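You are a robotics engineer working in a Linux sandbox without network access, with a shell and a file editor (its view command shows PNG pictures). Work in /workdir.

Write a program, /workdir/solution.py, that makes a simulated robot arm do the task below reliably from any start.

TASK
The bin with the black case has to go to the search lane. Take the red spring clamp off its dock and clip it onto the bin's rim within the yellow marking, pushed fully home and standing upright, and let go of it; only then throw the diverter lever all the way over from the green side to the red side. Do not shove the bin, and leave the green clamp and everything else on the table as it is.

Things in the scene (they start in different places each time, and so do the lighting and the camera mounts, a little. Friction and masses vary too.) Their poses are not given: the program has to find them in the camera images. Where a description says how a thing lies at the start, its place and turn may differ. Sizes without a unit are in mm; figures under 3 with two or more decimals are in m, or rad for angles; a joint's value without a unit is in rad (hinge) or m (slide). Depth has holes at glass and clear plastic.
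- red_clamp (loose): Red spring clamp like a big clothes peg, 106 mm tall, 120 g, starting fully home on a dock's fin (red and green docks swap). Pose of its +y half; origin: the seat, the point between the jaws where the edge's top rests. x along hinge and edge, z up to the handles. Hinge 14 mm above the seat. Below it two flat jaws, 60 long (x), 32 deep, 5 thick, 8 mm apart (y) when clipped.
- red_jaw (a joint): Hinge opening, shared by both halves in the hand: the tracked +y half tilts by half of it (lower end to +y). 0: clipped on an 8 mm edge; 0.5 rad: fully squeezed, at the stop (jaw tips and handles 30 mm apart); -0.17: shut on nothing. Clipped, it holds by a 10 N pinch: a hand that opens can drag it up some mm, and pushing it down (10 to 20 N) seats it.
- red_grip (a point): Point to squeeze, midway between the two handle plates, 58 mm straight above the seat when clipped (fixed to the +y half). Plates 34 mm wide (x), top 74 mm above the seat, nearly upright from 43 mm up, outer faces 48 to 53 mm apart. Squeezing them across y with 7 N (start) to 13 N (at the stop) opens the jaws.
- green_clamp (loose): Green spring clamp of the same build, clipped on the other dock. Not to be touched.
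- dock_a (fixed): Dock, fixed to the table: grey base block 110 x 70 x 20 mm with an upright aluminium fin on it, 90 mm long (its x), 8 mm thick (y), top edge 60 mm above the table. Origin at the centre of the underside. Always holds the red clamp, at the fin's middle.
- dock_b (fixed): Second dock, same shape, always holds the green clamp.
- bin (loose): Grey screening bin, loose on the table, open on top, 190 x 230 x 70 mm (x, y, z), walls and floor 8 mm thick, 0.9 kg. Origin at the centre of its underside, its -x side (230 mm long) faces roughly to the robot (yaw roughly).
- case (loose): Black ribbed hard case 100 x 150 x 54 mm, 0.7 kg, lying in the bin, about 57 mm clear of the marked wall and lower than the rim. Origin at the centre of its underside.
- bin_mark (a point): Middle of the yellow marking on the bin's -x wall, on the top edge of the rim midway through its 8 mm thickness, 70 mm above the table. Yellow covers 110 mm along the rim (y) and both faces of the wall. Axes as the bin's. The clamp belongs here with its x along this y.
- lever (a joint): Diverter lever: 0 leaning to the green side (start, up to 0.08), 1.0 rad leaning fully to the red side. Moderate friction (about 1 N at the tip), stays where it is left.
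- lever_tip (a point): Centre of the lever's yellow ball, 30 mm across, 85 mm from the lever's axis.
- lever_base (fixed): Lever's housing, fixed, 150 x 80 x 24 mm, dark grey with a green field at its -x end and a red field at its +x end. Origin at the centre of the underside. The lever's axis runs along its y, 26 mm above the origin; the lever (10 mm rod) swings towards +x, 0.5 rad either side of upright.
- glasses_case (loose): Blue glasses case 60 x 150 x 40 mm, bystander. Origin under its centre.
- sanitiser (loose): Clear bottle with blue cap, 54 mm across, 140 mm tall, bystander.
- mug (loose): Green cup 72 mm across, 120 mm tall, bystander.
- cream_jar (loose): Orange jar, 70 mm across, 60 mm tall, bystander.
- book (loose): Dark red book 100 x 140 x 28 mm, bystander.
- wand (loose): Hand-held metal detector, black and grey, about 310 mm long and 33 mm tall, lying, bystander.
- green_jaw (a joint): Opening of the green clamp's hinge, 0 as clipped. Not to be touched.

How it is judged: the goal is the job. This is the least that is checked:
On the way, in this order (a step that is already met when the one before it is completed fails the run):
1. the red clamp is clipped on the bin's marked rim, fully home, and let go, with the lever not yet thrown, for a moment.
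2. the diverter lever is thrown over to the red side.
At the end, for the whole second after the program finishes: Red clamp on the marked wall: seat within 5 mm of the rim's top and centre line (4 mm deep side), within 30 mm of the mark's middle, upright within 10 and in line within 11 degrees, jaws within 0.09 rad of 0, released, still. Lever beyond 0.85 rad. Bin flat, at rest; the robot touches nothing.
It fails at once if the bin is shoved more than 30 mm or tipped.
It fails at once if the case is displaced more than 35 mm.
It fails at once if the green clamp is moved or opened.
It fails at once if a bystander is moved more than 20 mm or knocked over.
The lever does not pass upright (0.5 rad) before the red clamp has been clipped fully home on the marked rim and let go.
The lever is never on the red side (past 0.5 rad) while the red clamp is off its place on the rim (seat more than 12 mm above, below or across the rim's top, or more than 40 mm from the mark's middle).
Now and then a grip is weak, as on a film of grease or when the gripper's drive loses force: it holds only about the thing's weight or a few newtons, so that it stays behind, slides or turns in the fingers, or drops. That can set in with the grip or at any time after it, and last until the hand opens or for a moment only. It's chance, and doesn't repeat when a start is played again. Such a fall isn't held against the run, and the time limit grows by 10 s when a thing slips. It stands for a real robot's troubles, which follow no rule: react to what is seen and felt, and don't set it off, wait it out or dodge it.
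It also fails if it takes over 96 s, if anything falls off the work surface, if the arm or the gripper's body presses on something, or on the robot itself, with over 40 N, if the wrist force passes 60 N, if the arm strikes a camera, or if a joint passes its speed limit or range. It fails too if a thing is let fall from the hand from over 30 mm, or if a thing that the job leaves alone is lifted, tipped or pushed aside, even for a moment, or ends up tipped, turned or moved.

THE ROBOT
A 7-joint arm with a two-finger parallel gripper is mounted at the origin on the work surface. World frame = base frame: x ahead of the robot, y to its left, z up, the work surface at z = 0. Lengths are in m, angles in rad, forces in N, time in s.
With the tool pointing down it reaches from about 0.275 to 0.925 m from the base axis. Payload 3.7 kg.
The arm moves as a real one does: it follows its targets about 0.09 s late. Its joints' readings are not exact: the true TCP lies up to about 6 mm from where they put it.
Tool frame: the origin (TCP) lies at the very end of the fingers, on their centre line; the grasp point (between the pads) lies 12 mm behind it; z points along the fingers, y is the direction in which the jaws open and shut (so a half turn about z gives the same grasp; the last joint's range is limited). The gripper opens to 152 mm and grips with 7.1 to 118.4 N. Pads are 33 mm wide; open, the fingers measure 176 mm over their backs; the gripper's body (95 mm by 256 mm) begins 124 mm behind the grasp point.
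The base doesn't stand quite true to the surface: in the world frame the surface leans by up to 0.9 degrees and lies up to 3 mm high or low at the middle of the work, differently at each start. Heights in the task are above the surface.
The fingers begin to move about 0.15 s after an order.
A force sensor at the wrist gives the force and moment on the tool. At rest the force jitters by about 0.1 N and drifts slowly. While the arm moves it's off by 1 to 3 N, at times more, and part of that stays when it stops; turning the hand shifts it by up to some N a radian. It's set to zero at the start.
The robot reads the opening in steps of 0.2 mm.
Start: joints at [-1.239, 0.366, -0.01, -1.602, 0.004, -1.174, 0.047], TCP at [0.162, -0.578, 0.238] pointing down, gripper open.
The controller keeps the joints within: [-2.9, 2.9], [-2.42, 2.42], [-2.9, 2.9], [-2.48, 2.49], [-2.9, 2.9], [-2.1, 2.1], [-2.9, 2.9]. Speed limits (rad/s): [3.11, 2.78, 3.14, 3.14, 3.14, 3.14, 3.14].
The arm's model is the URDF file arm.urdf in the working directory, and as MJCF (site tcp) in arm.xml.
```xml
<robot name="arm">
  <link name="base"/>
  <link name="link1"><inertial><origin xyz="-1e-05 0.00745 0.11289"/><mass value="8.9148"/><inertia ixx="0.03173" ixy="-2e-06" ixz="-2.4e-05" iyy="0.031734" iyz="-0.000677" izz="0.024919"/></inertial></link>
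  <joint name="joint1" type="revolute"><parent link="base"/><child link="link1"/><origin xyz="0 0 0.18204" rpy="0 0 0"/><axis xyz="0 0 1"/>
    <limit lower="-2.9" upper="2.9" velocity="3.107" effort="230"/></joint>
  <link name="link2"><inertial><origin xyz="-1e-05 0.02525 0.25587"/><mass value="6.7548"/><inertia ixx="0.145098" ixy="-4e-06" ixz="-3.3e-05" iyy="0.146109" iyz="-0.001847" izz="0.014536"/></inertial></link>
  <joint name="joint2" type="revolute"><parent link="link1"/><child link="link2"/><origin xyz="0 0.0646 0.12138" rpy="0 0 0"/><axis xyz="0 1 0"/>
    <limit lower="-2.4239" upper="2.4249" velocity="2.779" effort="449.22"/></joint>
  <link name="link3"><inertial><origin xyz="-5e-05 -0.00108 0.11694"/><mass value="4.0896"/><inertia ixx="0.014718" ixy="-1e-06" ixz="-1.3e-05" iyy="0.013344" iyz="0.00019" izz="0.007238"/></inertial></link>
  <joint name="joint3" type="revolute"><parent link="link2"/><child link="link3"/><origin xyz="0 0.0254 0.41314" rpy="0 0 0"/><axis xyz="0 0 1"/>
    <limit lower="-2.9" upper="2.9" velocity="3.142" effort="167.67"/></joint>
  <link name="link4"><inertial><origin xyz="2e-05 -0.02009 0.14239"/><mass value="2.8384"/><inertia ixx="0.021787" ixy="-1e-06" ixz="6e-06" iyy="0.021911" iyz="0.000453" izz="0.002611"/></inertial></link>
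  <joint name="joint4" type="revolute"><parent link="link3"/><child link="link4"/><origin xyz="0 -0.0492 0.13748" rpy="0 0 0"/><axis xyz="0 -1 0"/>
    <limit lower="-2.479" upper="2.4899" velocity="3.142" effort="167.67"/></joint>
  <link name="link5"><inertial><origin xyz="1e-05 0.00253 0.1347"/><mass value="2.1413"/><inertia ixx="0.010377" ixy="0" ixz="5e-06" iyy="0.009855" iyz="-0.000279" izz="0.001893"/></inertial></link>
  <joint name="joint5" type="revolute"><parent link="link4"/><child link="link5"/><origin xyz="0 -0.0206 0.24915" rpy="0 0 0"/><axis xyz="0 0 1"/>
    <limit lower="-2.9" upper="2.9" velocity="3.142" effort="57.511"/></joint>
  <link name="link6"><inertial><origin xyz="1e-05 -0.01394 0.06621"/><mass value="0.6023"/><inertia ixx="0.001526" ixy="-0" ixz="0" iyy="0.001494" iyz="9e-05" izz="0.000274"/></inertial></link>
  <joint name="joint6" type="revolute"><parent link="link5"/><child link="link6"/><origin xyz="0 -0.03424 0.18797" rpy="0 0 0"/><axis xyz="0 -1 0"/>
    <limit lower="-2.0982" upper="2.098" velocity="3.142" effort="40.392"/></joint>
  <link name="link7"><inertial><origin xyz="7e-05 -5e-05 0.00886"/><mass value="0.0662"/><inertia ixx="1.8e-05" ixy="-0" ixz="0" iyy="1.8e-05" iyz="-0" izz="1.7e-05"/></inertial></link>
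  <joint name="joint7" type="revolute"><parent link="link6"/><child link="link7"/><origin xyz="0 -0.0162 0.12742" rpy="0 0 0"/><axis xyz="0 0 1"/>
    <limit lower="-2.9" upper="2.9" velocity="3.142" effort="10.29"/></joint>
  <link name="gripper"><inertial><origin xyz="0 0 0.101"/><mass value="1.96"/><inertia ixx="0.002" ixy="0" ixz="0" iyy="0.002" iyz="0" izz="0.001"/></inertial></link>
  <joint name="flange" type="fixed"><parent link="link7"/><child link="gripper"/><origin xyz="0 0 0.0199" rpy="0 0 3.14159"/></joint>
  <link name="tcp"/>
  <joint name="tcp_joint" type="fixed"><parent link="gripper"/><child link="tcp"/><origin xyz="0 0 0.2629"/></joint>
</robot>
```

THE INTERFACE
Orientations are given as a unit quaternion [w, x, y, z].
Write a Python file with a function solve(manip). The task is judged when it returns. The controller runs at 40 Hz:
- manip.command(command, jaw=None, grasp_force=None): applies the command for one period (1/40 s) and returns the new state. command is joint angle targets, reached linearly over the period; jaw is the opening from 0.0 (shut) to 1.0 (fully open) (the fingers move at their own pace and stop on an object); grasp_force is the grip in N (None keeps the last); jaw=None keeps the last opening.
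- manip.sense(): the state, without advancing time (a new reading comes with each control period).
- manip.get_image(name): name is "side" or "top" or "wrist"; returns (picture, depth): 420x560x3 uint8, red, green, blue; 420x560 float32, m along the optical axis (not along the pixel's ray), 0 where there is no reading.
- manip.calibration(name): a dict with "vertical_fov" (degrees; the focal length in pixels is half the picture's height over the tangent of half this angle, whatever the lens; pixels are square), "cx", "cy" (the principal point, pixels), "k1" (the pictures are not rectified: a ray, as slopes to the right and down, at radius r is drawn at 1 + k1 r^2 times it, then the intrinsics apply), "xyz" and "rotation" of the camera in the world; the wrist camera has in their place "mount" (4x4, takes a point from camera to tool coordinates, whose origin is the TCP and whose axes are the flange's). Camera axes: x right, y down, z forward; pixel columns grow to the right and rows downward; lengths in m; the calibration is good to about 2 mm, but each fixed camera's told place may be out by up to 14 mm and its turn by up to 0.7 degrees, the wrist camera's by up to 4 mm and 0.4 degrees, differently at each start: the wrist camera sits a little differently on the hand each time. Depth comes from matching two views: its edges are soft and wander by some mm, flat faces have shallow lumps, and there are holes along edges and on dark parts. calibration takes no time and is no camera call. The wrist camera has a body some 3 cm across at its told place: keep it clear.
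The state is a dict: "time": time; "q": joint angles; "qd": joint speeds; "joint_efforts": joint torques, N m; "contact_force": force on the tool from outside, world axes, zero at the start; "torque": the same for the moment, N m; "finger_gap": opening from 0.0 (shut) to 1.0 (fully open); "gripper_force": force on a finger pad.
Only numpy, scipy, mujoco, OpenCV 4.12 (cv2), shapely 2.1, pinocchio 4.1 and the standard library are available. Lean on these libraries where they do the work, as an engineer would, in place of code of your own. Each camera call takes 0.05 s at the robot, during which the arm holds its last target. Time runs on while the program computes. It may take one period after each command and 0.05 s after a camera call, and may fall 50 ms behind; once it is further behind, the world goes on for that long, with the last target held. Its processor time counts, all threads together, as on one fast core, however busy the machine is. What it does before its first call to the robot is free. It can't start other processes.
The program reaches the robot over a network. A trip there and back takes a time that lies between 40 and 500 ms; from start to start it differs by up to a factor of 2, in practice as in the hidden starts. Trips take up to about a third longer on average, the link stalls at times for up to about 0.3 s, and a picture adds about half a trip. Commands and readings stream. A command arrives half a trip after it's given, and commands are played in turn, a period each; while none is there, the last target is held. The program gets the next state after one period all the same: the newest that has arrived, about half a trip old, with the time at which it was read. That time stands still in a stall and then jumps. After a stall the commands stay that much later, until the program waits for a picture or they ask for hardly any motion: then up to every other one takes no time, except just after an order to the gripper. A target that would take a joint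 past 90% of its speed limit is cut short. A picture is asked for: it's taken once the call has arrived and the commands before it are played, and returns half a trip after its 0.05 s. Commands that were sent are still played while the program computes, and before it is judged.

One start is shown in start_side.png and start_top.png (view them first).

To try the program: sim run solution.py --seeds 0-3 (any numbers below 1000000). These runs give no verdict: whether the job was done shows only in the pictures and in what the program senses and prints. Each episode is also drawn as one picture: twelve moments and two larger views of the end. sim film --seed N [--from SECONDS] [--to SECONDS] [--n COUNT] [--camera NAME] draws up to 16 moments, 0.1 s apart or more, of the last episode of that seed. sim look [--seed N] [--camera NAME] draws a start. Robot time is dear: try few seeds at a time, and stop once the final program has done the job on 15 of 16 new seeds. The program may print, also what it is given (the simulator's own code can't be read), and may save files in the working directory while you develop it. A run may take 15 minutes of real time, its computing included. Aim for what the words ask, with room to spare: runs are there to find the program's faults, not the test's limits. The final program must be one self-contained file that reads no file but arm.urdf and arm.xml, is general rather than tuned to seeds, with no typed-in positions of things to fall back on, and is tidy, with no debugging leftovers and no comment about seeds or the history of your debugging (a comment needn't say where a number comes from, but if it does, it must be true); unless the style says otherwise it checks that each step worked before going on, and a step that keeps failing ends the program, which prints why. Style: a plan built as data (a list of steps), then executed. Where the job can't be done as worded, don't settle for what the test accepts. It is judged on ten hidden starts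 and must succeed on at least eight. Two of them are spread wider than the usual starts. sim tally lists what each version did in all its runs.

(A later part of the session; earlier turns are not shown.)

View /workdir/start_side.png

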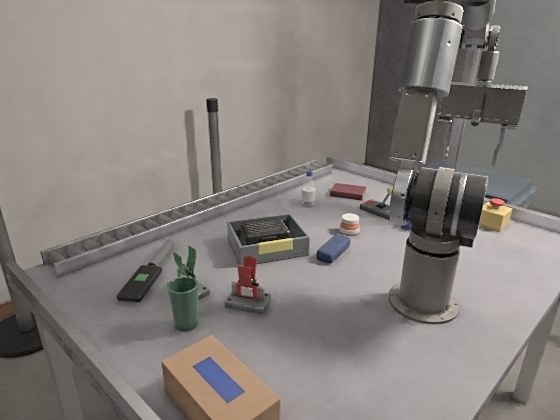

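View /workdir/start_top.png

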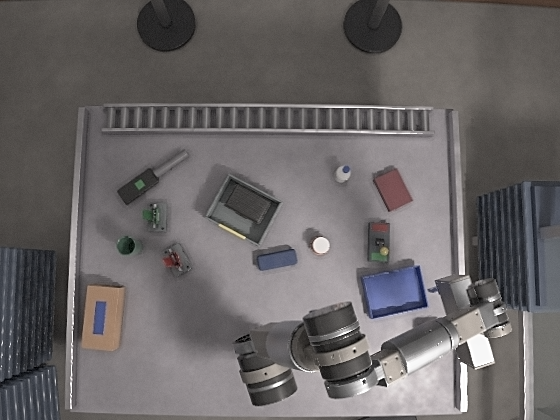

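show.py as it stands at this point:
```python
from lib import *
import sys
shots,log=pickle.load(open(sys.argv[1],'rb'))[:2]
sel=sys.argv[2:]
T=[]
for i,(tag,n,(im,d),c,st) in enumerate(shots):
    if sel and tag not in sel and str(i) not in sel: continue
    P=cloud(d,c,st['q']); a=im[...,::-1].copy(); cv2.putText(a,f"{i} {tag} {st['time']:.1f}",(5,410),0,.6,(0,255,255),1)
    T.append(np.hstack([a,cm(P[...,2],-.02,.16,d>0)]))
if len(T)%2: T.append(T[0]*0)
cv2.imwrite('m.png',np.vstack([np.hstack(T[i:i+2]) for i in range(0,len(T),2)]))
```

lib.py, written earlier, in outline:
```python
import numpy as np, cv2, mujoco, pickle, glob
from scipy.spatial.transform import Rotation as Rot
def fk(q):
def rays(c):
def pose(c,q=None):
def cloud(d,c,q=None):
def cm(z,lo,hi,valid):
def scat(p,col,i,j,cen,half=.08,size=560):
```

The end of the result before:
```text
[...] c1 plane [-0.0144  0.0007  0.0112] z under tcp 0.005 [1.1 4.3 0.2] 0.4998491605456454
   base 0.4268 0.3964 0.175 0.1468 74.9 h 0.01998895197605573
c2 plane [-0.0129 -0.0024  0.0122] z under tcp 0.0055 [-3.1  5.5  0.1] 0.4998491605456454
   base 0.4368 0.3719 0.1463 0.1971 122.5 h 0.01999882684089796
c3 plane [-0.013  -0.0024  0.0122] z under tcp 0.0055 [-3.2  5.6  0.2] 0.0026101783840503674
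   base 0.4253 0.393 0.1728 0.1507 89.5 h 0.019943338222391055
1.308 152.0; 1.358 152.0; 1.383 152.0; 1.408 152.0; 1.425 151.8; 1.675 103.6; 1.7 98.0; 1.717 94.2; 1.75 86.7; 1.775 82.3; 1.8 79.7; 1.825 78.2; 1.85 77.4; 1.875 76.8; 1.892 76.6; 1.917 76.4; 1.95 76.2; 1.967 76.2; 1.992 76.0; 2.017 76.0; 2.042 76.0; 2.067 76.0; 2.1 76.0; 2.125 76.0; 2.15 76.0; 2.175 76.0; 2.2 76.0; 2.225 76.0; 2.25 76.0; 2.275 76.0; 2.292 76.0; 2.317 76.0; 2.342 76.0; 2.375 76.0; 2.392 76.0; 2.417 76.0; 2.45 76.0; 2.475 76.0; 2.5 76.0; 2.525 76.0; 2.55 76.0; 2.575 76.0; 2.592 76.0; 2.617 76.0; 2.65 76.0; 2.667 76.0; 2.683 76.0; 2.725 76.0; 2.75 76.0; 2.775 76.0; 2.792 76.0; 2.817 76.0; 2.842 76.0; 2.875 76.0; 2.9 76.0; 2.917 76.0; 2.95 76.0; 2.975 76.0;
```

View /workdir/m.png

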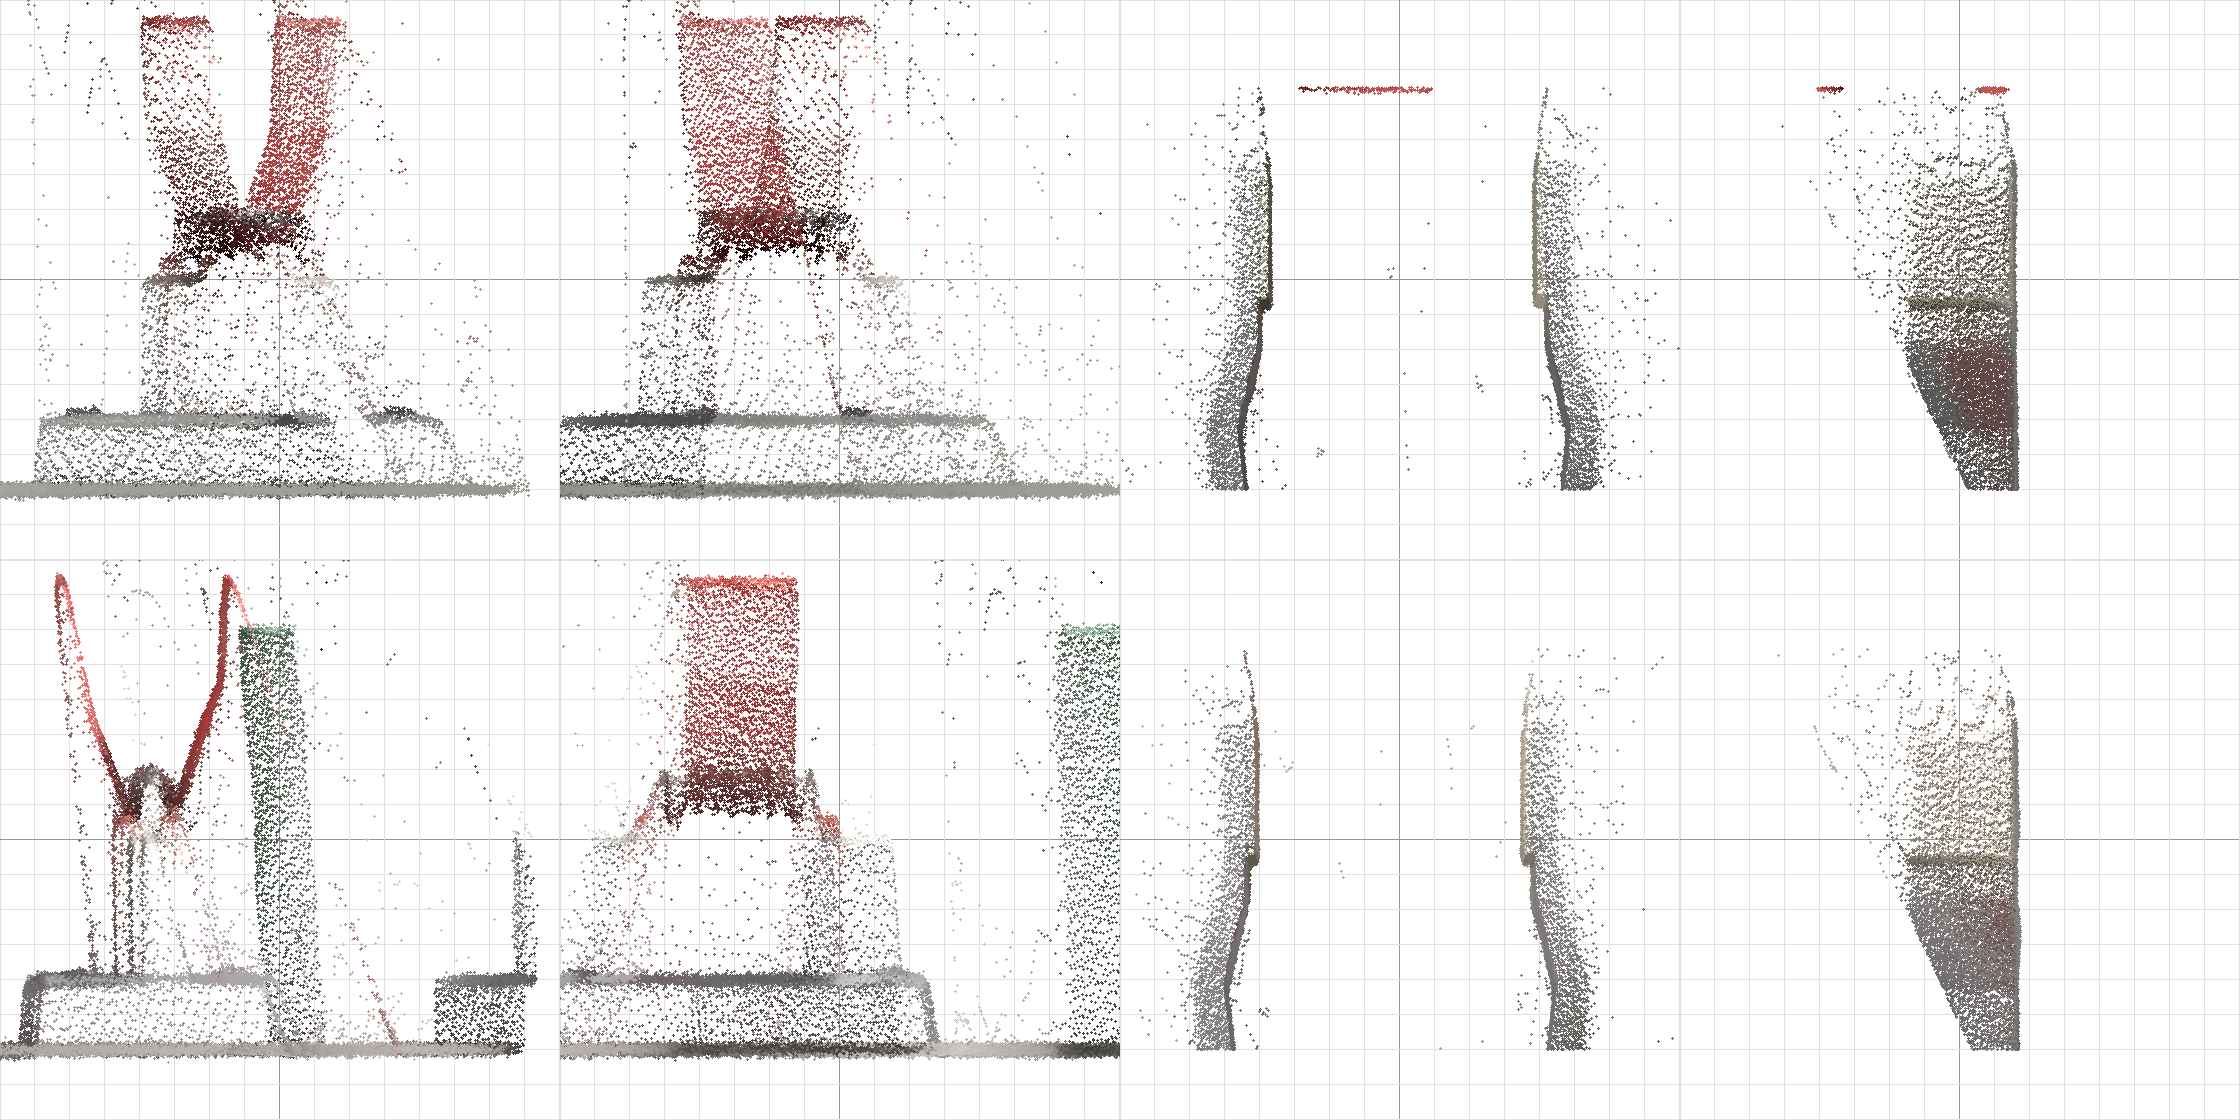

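```bash
cd /workdir; cat base.py > p2.py; cat >> p2.py <<'E'
def plane(P,d):
    p=P[::4,::4][d[::4,::4]>0]; p=p[np.abs(p[:,2])<.03]; c=np.array([0,0,np.median(p[:,2])]); A=np.c_[p[:,:2],np.ones(len(p))]
    for t in (.012,.006,.003,.002):
        k=np.abs(A@c-p[:,2])<t; c=np.linalg.lstsq(A[k],p[k,2],rcond=None)[0]
    return c
def view(a,tag):
    im,d=a.shot(tag); c=a.m.calibration('wrist'); Q=(rays(c)*d[...,None])@c['mount'][:3,:3].T+c['mount'][:3,3]
    if not hasattr(a,'dy'):
        k=(d>0)&(abs(Q[...,0])<.01)&(abs(Q[...,2]+.027)<.01); y=Q[k][:,1]; a.dy=(np.median(y[y>0])+np.median(y[y<0]))/2; print('dy',a.dy)
    Q[...,1]-=a.dy; p,R=a.fk(a.st['q']); P=Q@R.T+p; pl=plane(P,d); h=P[...,2]-(P[...,:2]@pl[:2]+pl[2])
    return cv2.cvtColor(im,cv2.COLOR_RGB2HSV).astype(int),d,P,h,pl
def guard(a,v,lim,dist):
    a.wait(.25); f0=a.st['contact_force'].copy(); p,R=a.fk(a.q); u=v/np.linalg.norm(v)
    for i in range(int(dist/np.linalg.norm(v)/DT)):
        p=p+v*DT; a.step(a.ik(p,R,a.q))
        if -(a.st['contact_force']-f0)@u>lim: break
    a.wait(.3); print('guard',a.st['time'],a.fk(a.st['q'])[0].round(4),(a.st['contact_force']-f0).round(1))
def solve(m):
    a=Arm(m); r,mk,yaw,b=coarse(a); a.step(jaw=.5)
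    a.movej(np.r_[mk[:2],.2],down(yaw-np.pi)); a.wait(.3); hsv,d,P,h,pl=view(a,'bin')
    k=(hsv[...,0]>14)&(hsv[...,0]<35)&(hsv[...,1]>70)&(d>0)&(abs(h-.07)<.003)&(np.linalg.norm(P[...,:2]-mk[:2],axis=-1)<.08)
    mk=P[k].mean(0); v=np.linalg.eigh(np.cov(P[k][:,:2].T))[1][:,1]; v*=np.sign(v[1]); yaw=np.arctan2(v[1],v[0]); mk[2]=pl@[*mk[:2],1]+.07
    a.movej(np.r_[r[:2],.2],down(0)); a.wait(.3); hsv,d,P,h,pl=view(a,'c0')
    k=((h>.015)&(h<.14)&(d>0)&(np.linalg.norm(P[...,:2]-r[:2],axis=-1)<.09))
    l=cv2.connectedComponents(cv2.erode(k.astype(np.uint8),np.ones((2,2))))[1]; k=(l==np.argmax(np.bincount(l[l>0])))&(abs(h-.02)<.002)
    (cx,cy),(w,hh),an=cv2.minAreaRect(P[k][:,:2].astype(np.float32)); an=np.radians(an+(90 if w<hh else 0)); an=(an+np.pi/2)%np.pi-np.pi/2
    s=np.array([cx,cy,pl@[cx,cy,1]+.06]); print('dock',s,w,hh,an,'mark',mk,yaw)
    a.movej(s+[0,0,.1],down(an)); a.wait(.2); a.shot('c1'); a.movel(s+[0,0,.034],down(an),.8); a.wait(.2); a.shot('c2')
    print('close',a.st['time']); a.wait(1.2,jaw=0,grasp_force=35); a.shot('grip')
    a.movel(s+[0,0,.16],down(an),1.2); a.wait(.2); a.shot('lift'); a.shot('lifts','side')
    a.movej(mk+[0,0,.15],down(yaw-np.pi)); a.movel(mk+[0,0,.085],down(yaw-np.pi),.7); a.wait(.2); a.shot('pre')
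    a.movel(mk+[0,0,.043],down(yaw-np.pi),.9); guard(a,np.array([0,0,-.012]),4,.02); a.shot('seat')
    print('open',a.st['time']); a.wait(1,jaw=.45); a.shot('open')
    a.movel(mk+[0,0,.088],down(yaw-np.pi),.7); a.wait(.2); a.shot('up')
    a.wait(.6,jaw=40/152); a.shot('p0'); guard(a,np.array([0,0,-.012]),10,.02); a.shot('p1')
    a.movel(mk+[0,0,.1],down(yaw-np.pi),.6); a.wait(.6,jaw=.6); a.shot('end')
    a.save('p2_%d'%(r[0]*1000))
E
sim run p2.py --seeds 0-1; python show.py d/p2_339.pk c1 grip lift pre seat up p1 end
```

View /workdir/m.png

```text
seed 0: stopped at 6.73 s: the force at the wrist passed 60 N (6.73 s, 0.16 s of it while the program computed)
  peaks (forces smoothed over 0.04 s; joint_speed as a share of its limit): {'wrist_N': 63.11, 'joint_speed': 0.57}
  printed:
    dy 0.0008299233946127069
    dock [0.32712683 0.30326653 0.07110896] 0.0674770176410675 0.1073092594742775 -0.18983598145524638 mark [ 0.52552206 -0.02134084  0.07871756] 1.2989917556071535
    close 6.2667
seed 1: ran (23.14 s, 0.05 s of it while the program computed)
  peaks (forces smoothed over 0.04 s; joint_speed as a share of its limit): {'wrist_N': 52.3, 'joint_speed': 0.59}
  printed:
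    dy -0.002972376712465523
    dock [0.45350766 0.35569304 0.06457542] 0.10934049636125565 0.07095765322446823 1.2427563995183153 mark [ 0.48682346 -0.10359934  0.0747176 ] 1.8099186921888986
    close 6.3333
    guard 14.825 [ 0.4872 -0.1038  0.1081] [-5.   6.  42.1]
    open 15.0667
    guard 20.15 [ 0.4868 -0.1035  0.1479] [-6.   0.4 40.2]
seed 0 drawn, picture: /workdir/pics/film_8_0.png
seed 1 drawn, picture: /workdir/pics/film_8_1.png
2 run
Traceback (most recent call last):
  File "/workdir/show.py", line 3, in <module>
    shots,log=pickle.load(open(sys.argv[1],'rb'))[:2]
                          ~~~~^^^^^^^^^^^^^^^^^^
FileNotFoundError: [Errno 2] No such file or directory: 'd/p2_339.pk'
```

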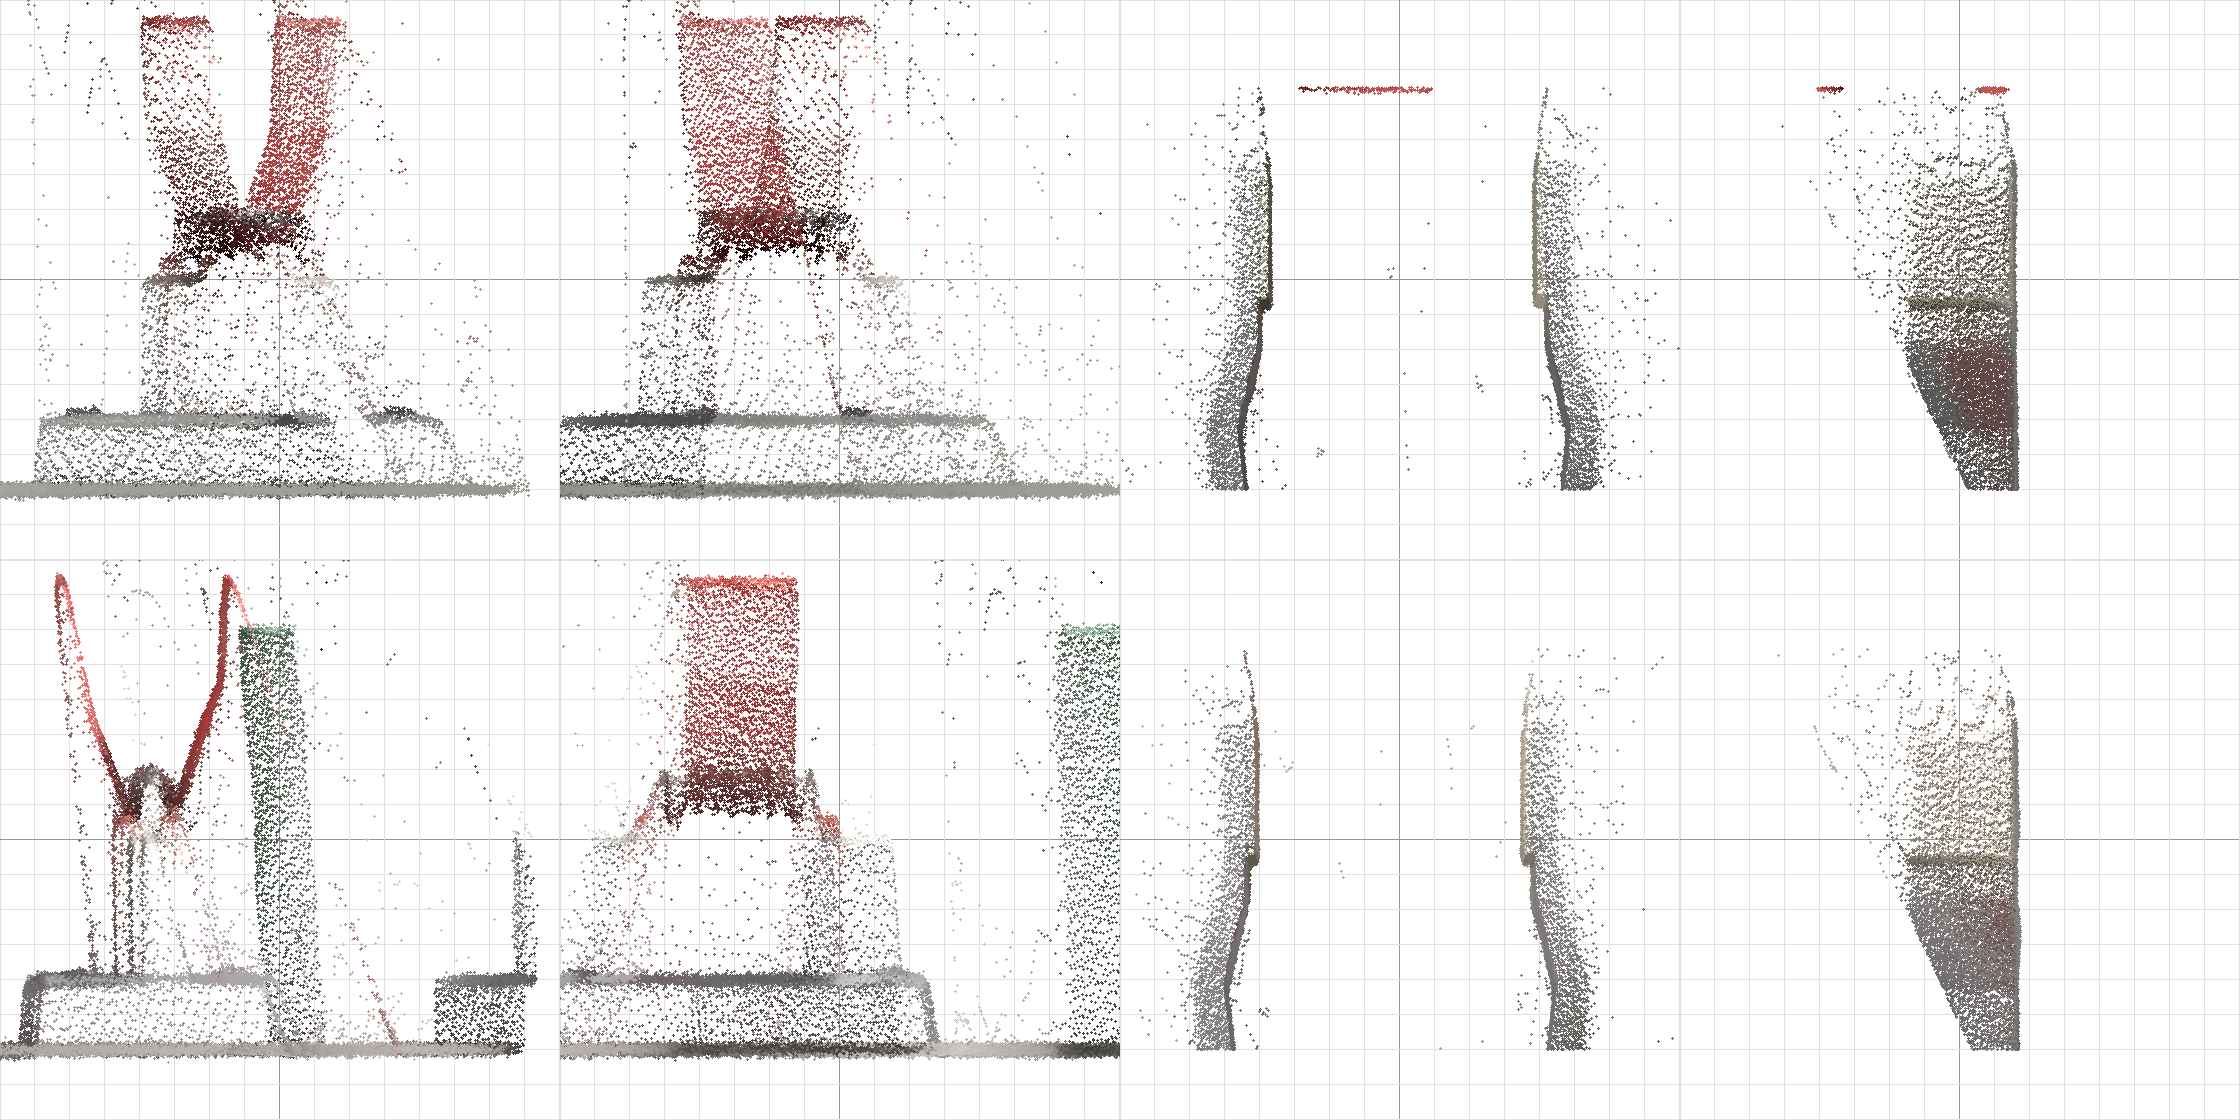

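```bash
cd /workdir; cat > tr.py <<'E'
from lib import *
import sys
shots,log=pickle.load(open(sys.argv[1],'rb'))[:2]
a=list(map(float,sys.argv[2:]))
for s in log:
    if any(a[i]<=s['time']<=a[i+1] for i in range(0,len(a),2)):
        print(f"{s['time']:.3f} gap {s['finger_gap']*152:5.1f} gf {s['gripper_force']:5.1f} F",s['contact_force'].round(1),'p',(fk(s['q'])[:3,3]*1000).round(1),'cmdz',(fk(s['cmd'])[2,3]*1000).round(1))
E
python tr.py d/p2_449.pk 6.3 7.3 7.7 8.3 14.2 14.85 15.1 15.9 19.6 20.2; python show.py d/p2_449.pk c1 grip lift pre seat up p1 end
```

View /workdir/m.png

```text
6.333 gap  76.0 gf   0.0 F [-2.2  6.1 -0.1] p [453.2 355.3  97.5] cmdz 98.6
6.350 gap  76.0 gf   0.0 F [-2.   5.7 -0.2] p [453.2 355.3  97.5] cmdz 98.6
6.375 gap  76.0 gf   0.0 F [-2.2  6.   0.1] p [453.2 355.3  97.5] cmdz 98.6
6.408 gap  76.0 gf   0.0 F [-2.1  5.8  0.1] p [453.2 355.3  97.5] cmdz 98.6
6.433 gap  76.0 gf   0.0 F [-1.8  6.1  0.1] p [453.2 355.3  97.5] cmdz 98.6
6.458 gap  76.0 gf   0.0 F [-2.3  5.9  0.1] p [453.2 355.3  97.5] cmdz 98.6
6.475 gap  76.0 gf   0.0 F [-1.8  5.9  0.1] p [453.2 355.3  97.5] cmdz 98.6
6.517 gap  76.0 gf   0.0 F [-2.2  5.8  0.1] p [453.2 355.3  97.5] cmdz 98.6
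6.542 gap  76.0 gf   0.0 F [-2.2  5.9 -0. ] p [453.2 355.3  97.5] cmdz 98.6
6.567 gap  76.0 gf   0.0 F [-1.9  6.  -0.1] p [453.2 355.4  97.5] cmdz 98.6
6.592 gap  75.2 gf   0.0 F [-1.9  5.8 -0.1] p [453.2 355.3  97.5] cmdz 98.6
6.608 gap  73.4 gf   0.0 F [-2.   5.9 -0.1] p [453.2 355.3  97.5] cmdz 98.6
6.633 gap  69.8 gf   0.0 F [-2.   5.9 -0.2] p [453.2 355.3  97.5] cmdz 98.6
6.667 gap  63.7 gf   0.0 F [-2.1  5.8  0.1] p [453.2 355.3  97.5] cmdz 98.6
6.692 gap  58.7 gf   2.1 F [-0.6  3.9  2.7] p [453.2 355.3  97.5] cmdz 98.6
6.717 gap  53.4 gf   2.3 F [3.5 2.7 5.1] p [453.5 355.3  97.6] cmdz 98.6
6.733 gap  49.8 gf   2.3 F [1.9 2.7 3.8] p [453.5 355.4  97.6] cmdz 98.6
6.758 gap  44.4 gf  23.0 F [ 3.6  0.3 42.3] p [454.  355.6  97.9] cmdz 98.6
6.792 gap  38.3 gf  34.3 F [-12.1   7.3  63.2] p [453.7 356.   98.2] cmdz 98.6
6.800 gap  36.7 gf  34.1 F [-20.9  10.1  61.8] p [453.4 356.1  98.2] cmdz 98.6
6.825 gap  31.9 gf  35.6 F [-4.8  8.8 56.5] p [454.  356.2  98.4] cmdz 98.6
6.867 gap  31.3 gf  35.6 F [-0.   4.8 48.3] p [454.1 356.2  98.4] cmdz 98.6
6.883 gap  31.3 gf  35.3 F [-0.5  6.6 49.9] p [454.2 356.2  98.5] cmdz 98.6
6.908 gap  31.3 gf  35.4 F [-0.9  5.2 49.6] p [454.2 356.2  98.5] cmdz 98.6
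6.942 gap  31.3 gf  35.3 F [-0.5  6.1 50.3] p [454.2 356.1  98.5] cmdz 98.6
6.958 gap  31.3 gf  35.3 F [-0.9  5.8 50.1] p [454.2 356.2  98.5] cmdz 98.6
6.983 gap  31.3 gf  35.3 F [-0.6  5.7 50.1] p [454.2 356.2  98.5] cmdz 98.6
7.017 gap  31.3 gf  35.3 F [-0.4  5.6 50.3] p [454.2 356.2  98.5] cmdz 98.6
7.042 gap  31.3 gf  35.3 F [-0.5  5.7 50.3] p [454.2 356.2  98.5] cmdz 98.6
7.067 gap  31.3 gf  35.3 F [-0.5  5.7 50.1] p [454.2 356.2  98.4] cmdz 98.6
7.075 gap  31.3 gf  35.3 F [-0.6  5.7 50.5] p [454.2 356.2  98.5] cmdz 98.6
7.092 gap  31.3 gf  35.3 F [-0.5  5.6 50.2] p [454.2 356.2  98.5] cmdz 98.6
7.142 gap  31.3 gf  35.3 F [-0.5  5.5 50.2] p [454.2 356.2  98.5] cmdz 98.6
7.158 gap  31.3 gf  35.3 F [-0.5  5.6 49.9] p [454.2 356.2  98.5] cmdz 98.6
7.183 gap  31.3 gf  35.3 F [-0.7  5.5 50.1] p [454.2 356.2  98.4] cmdz 98.6
7.217 gap  31.3 gf  35.3 F [-0.5  5.9 50.3] p [454.2 356.2  98.5] cmdz 98.6
7.233 gap  31.3 gf  35.3 F [-0.5  5.5 50.2] p [454.2 356.2  98.5] cmdz 98.6
7.258 gap  31.3 gf  35.3 F [-0.6  5.6 50.2] p [454.2 356.2  98.5] cmdz 98.6
7.292 gap  31.3 gf  35.3 F [-0.5  5.5 50.3] p [454.2 356.2  98.5] cmdz 98.6
7.708 gap  31.3 gf  35.3 F [-0.5  5.7 50.3] p [454.2 356.1  98.4] cmdz 98.6
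7.750 gap  31.3 gf  35.3 F [-0.5  5.4 50.3] p [454.2 356.2  98.5] cmdz 98.6
7.783 gap  31.3 gf  35.3 F [-0.6  5.5 50.1] p [454.2 356.2  98.5] cmdz 98.7
7.808 gap  31.3 gf  35.3 F [-0.4  5.7 50.1] p [454.2 356.2  98.5] cmdz 98.9
7.833 gap  31.3 gf  35.3 F [-0.6  5.5 50.2] p [454.2 356.2  98.5] cmdz 99.3
7.858 gap  31.3 gf  35.3 F [-0.4  5.5 50.2] p [454.2 356.2  98.5] cmdz 99.9
7.883 gap  31.3 gf  35.3 F [-0.6  5.5 50.3] p [454.2 356.2  98.5] cmdz 100.7
7.908 gap  31.3 gf  35.3 F [-0.4  5.6 50.2] p [454.2 356.2  98.5] cmdz 101.9
7.925 gap  31.3 gf  35.3 F [-0.6  5.6 50.2] p [454.2 356.1  98.5] cmdz 103.3
7.950 gap  31.3 gf  35.3 F [-0.5  5.6 50.2] p [454.2 356.2  98.5] cmdz 105.1
7.983 gap  31.3 gf  35.3 F [-0.6  5.5 50.3] p [454.2 356.2  98.5] cmdz 107.2
8.008 gap  31.3 gf  35.3 F [-0.1  5.9 47.1] p [454.2 356.2  98.5] cmdz 109.6
8.033 gap  31.3 gf  35.3 F [ 2.   5.9 34.3] p [454.2 356.2  98.6] cmdz 112.3
8.042 gap  31.3 gf  35.2 F [ 2.3  5.8 30. ] p [454.2 356.2  98.6] cmdz 115.4
8.067 gap  31.3 gf  35.1 F [ 2.6  6.4 16.9] p [454.1 356.1  98.7] cmdz 118.8
8.108 gap  31.1 gf  34.9 F [-0.   7.8 -0.5] p [453.6 355.9  99.2] cmdz 122.4
8.133 gap  31.1 gf  34.9 F [-1.4  7.1 -2.3] p [452.7 355.2  99.6] cmdz 126.4
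8.158 gap  31.1 gf  34.9 F [ 0.4  5.5 -2.7] p [451.6 354.1 100.4] cmdz 130.5
8.183 gap  31.1 gf  34.9 F [-2.9  5.3 -4.3] p [450.3 353.1 101.6] cmdz 134.9
8.208 gap  31.1 gf  34.9 F [-3.1  6.3 -5. ] p [449.4 352.4 103.6] cmdz 139.5
8.233 gap  31.1 gf  34.9 F [-3.2  5.6 -4.6] p [449.  352.  106.3] cmdz 144.2
8.242 gap  31.1 gf  34.9 F [-3.5  5.6 -4.3] p [449.  352.  107.3] cmdz 149.1
8.267 gap  31.1 gf  34.9 F [-3.6  5.6 -3.1] p [449.1 352.1 110.9] cmdz 154.1
14.200 gap  31.1 gf  34.9 F [4.4 1.2 1.1] p [ 486.8 -103.8  112.6] cmdz 110.2
14.225 gap  31.1 gf  34.9 F [4.  1.2 1.2] p [ 486.8 -103.7  112.3] cmdz 109.9
14.242 gap  31.1 gf  34.9 F [4.1 1.3 1.2] p [ 486.7 -103.7  112.1] cmdz 109.6
14.267 gap  31.1 gf  34.9 F [4.  1.  0.8] p [ 486.7 -103.8  111.7] cmdz 109.3
14.292 gap  31.1 gf  34.9 F [3.9 1.7 1. ] p [ 486.7 -103.7  111.4] cmdz 109.0
14.325 gap  31.1 gf  34.9 F [3.7 1.5 0.8] p [ 486.7 -103.8  111. ] cmdz 108.7
14.350 gap  31.1 gf  34.9 F [3.9 1.1 0.9] p [ 486.7 -103.8  110.7] cmdz 108.4
14.375 gap  31.1 gf  34.9 F [3.6 1.3 0.9] p [ 486.8 -103.8  110.4] cmdz 108.1
14.400 gap  31.1 gf  34.9 F [3.8 1.3 0.8] p [ 486.8 -103.8  110.1] cmdz 107.8
14.425 gap  31.1 gf  34.9 F [4.1 1.2 0.3] p [ 486.8 -103.8  109.9] cmdz 107.5
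14.450 gap  31.1 gf  34.9 F [3.3 1.7 0.3] p [ 486.8 -103.8  109.6] cmdz 107.2
14.467 gap  31.1 gf  34.9 F [3.7 2.  0.1] p [ 486.8 -103.8  109.4] cmdz 106.9
14.492 gap  31.1 gf  34.9 F [3.9 1.6 0.4] p [ 486.8 -103.8  109.1] cmdz 106.6
14.525 gap  31.1 gf  34.9 F [3.4 1.9 2.3] p [ 486.8 -103.8  108.7] cmdz 106.3
14.550 gap  31.1 gf  34.9 F [ 3.   3.1 12.4] p [ 486.9 -103.8  108.5] cmdz 106.0
14.575 gap  31.1 gf  35.0 F [ 2.5  4.  19.6] p [ 486.9 -103.8  108.4] cmdz 106.0
14.592 gap  31.1 gf  35.0 F [ 2.2  4.2 22.8] p [ 487.  -103.8  108.4] cmdz 106.0
14.625 gap  31.1 gf  35.1 F [ 1.4  5.  27.9] p [ 487.  -103.8  108.3] cmdz 106.0
14.650 gap  31.3 gf  35.1 F [ 0.6  5.  31.1] p [ 487.1 -103.8  108.2] cmdz 106.0
14.675 gap  31.3 gf  35.1 F [ 0.2  5.8 34.1] p [ 487.1 -103.8  108.2] cmdz 106.0
14.692 gap  31.3 gf  35.2 F [-0.3  5.9 36.6] p [ 487.1 -103.8  108.2] cmdz 106.0
14.717 gap  31.3 gf  35.2 F [-0.8  6.4 40.4] p [ 487.2 -103.8  108.1] cmdz 106.0
14.750 gap  31.3 gf  35.2 F [-0.7  6.5 42.6] p [ 487.1 -103.8  108.1] cmdz 106.0
14.767 gap  31.3 gf  35.2 F [-0.8  6.8 42.6] p [ 487.1 -103.8  108.1] cmdz 106.0
14.792 gap  31.3 gf  35.2 F [-0.9  6.6 42.5] p [ 487.2 -103.8  108.1] cmdz 106.0
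14.825 gap  31.3 gf  35.2 F [-1.   6.5 42.6] p [ 487.2 -103.8  108.1] cmdz 106.0
15.108 gap  31.3 gf  35.2 F [-1.   6.6 42.3] p [ 487.2 -103.8  108.1] cmdz 106.0
15.142 gap  31.3 gf  35.2 F [-1.   6.7 42.5] p [ 487.2 -103.8  108.1] cmdz 106.0
15.158 gap  31.3 gf  35.2 F [-1.   6.8 42.5] p [ 487.2 -103.8  108.1] cmdz 106.0
15.175 gap  31.3 gf  35.2 F [-1.   6.8 42.6] p [ 487.2 -103.8  108.1] cmdz 106.0
15.217 gap  31.3 gf  35.2 F [-1.1  6.8 42.4] p [ 487.2 -103.8  108.1] cmdz 106.0
15.242 gap  31.3 gf  35.2 F [-0.9  6.9 42.5] p [ 487.2 -103.8  108.1] cmdz 106.0
15.267 gap  31.3 gf  35.2 F [-1.2  6.8 42.6] p [ 487.2 -103.8  108.1] cmdz 106.0
15.292 gap  31.3 gf  35.2 F [-0.9  6.6 42.6] p [ 487.2 -103.8  108.1] cmdz 106.0
15.308 gap  31.7 gf  27.7 F [-0.2  5.8 33.6] p [ 487.2 -103.8  108.1] cmdz 106.0
15.333 gap  34.1 gf  14.6 F [3.6 2.  2.7] p [ 487.4 -103.8  107.8] cmdz 106.0
15.367 gap  39.1 gf   8.7 F [ 2.8 -1.1  1. ] p [ 487.3 -103.9  107.3] cmdz 106.0
15.392 gap  43.8 gf   7.1 F [ 0.9  0.1 -0.9] p [ 486.6 -103.8  106.7] cmdz 106.0
15.392 gap  43.8 gf   7.1 F [ 0.9  0.1 -0.9] p [ 486.6 -103.8  106.7] cmdz 106.0
15.417 gap  48.8 gf   4.5 F [ 1.7 -0.1 -1.3] p [ 486.1 -103.7  106.3] cmdz 106.0
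15.458 gap  57.5 gf   0.0 F [-1.1 -0.2  0.2] p [ 485.4 -103.6  105.8] cmdz 106.0
15.492 gap  63.1 gf   0.0 F [-0.1  0.3 -0.1] p [ 485.1 -103.6  105.5] cmdz 106.0
15.500 gap  63.9 gf   0.0 F [ 0.   0.4 -0.3] p [ 485.1 -103.6  105.5] cmdz 106.0
15.525 gap  65.7 gf   0.0 F [-0.  -0.1 -0. ] p [ 485.  -103.6  105.4] cmdz 106.0
15.533 gap  66.3 gf   0.0 F [-0.1 -0.  -0.2] p [ 485.  -103.6  105.4] cmdz 106.0
15.533 gap  66.3 gf   0.0 F [-0.1 -0.  -0.2] p [ 485.  -103.6  105.4] cmdz 106.0
15.608 gap  67.8 gf   0.0 F [ 0.2  0.1 -0.2] p [ 485.  -103.6  105.3] cmdz 106.0
15.633 gap  68.0 gf   0.0 F [ 0.1 -0.1 -0.2] p [ 485.  -103.6  105.3] cmdz 106.0
15.658 gap  68.2 gf   0.0 F [ 0.1  0.  -0.1] p [ 485.  -103.6  105.3] cmdz 106.0
15.692 gap  68.2 gf   0.0 F [ 0.3 -0.  -0.1] p [ 485.  -103.6  105.3] cmdz 106.0
15.717 gap  68.4 gf   0.0 F [ 0.3 -0.  -0.1] p [ 485.  -103.6  105.3] cmdz 106.0
15.742 gap  68.4 gf   0.0 F [ 0.1  0.1 -0. ] p [ 485.  -103.6  105.3] cmdz 106.0
15.767 gap  68.4 gf   0.0 F [ 0.2  0.1 -0.1] p [ 485.  -103.6  105.3] cmdz 106.0
15.792 gap  68.4 gf   0.0 F [ 0.2 -0.  -0.1] p [ 485.  -103.6  105.3] cmdz 106.0
15.817 gap  68.4 gf   0.0 F [-0.4  0.  -0.9] p [ 485.1 -103.6  105.3] cmdz 106.0
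15.833 gap  68.4 gf   0.0 F [ 0.2 -0.2 -0.2] p [ 485.2 -103.6  105.3] cmdz 106.0
15.867 gap  68.4 gf   0.0 F [-0.2 -0.3 -0.2] p [ 485.5 -103.7  105.3] cmdz 106.0
15.892 gap  68.4 gf   0.0 F [-0.1 -0.  -0.3] p [ 485.6 -103.7  105.3] cmdz 106.0
15.892 gap  68.4 gf   0.0 F [-0.1 -0.  -0.3] p [ 485.6 -103.7  105.3] cmdz 106.0
19.625 gap  40.1 gf   0.0 F [-0.3 -0.4  0.2] p [ 486.9 -104.1  151.1] cmdz 148.6
19.642 gap  40.1 gf   0.0 F [-0.7 -1.   0.5] p [ 486.9 -104.   150.9] cmdz 148.3
19.667 gap  40.1 gf   0.0 F [-0.7  0.3  0.2] p [ 486.9 -103.9  150.6] cmdz 148.0
19.692 gap  40.1 gf   0.0 F [-0.6 -0.5  0.6] p [ 486.9 -103.8  150.3] cmdz 147.7
19.725 gap  40.1 gf   0.0 F [-0.4  0.3  0. ] p [ 486.9 -103.6  149.9] cmdz 147.4
19.750 gap  40.1 gf   1.4 F [-0.9 -0.7  2.8] p [ 487.  -103.5  149.6] cmdz 147.1
19.767 gap  40.1 gf   1.4 F [-0.5 -0.4  2.6] p [ 486.9 -103.5  149.4] cmdz 146.8
19.792 gap  40.1 gf   1.4 F [-0.1 -0.3  2.7] p [ 486.9 -103.4  149.1] cmdz 146.5
19.817 gap  40.1 gf   1.4 F [-0.2 -0.3  2.9] p [ 486.9 -103.4  148.9] cmdz 146.2
19.850 gap  40.1 gf   3.7 F [-1.4  0.3  6.8] p [ 486.9 -103.4  148.5] cmdz 145.9
19.875 gap  40.1 gf   7.9 F [-1.7  0.7 15.5] p [ 486.8 -103.4  148.3] cmdz 145.6
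19.900 gap  40.1 gf  10.5 F [-2.4  0.9 20.7] p [ 486.7 -103.4  148.2] cmdz 145.6
19.925 gap  40.1 gf  12.3 F [-3.   0.9 24. ] p [ 486.8 -103.4  148.2] cmdz 145.6
19.950 gap  40.1 gf  13.7 F [-3.5  1.2 27.4] p [ 486.8 -103.4  148.2] cmdz 145.6
19.975 gap  40.1 gf  15.1 F [-4.3  1.1 30.1] p [ 486.8 -103.5  148.1] cmdz 145.6
20.000 gap  40.1 gf  16.5 F [-4.9  1.4 32.9] p [ 486.8 -103.5  148.1] cmdz 145.6
20.025 gap  40.1 gf  18.1 F [-5.5  1.5 35.9] p [ 486.8 -103.5  148. ] cmdz 145.6
20.050 gap  40.1 gf  19.5 F [-6.   1.4 38.8] p [ 486.8 -103.5  148. ] cmdz 145.6
20.075 gap  40.1 gf  20.3 F [-6.1  1.2 40.4] p [ 486.7 -103.5  148. ] cmdz 145.6
20.100 gap  40.1 gf  20.3 F [-6.   1.3 40.2] p [ 486.8 -103.5  147.9] cmdz 145.6
20.125 gap  40.1 gf  20.3 F [-6.1  1.4 40.5] p [ 486.8 -103.5  148. ] cmdz 145.6
20.150 gap  40.1 gf  20.3 F [-6.1  1.2 40.3] p [ 486.8 -103.5  147.9] cmdz 145.6
```

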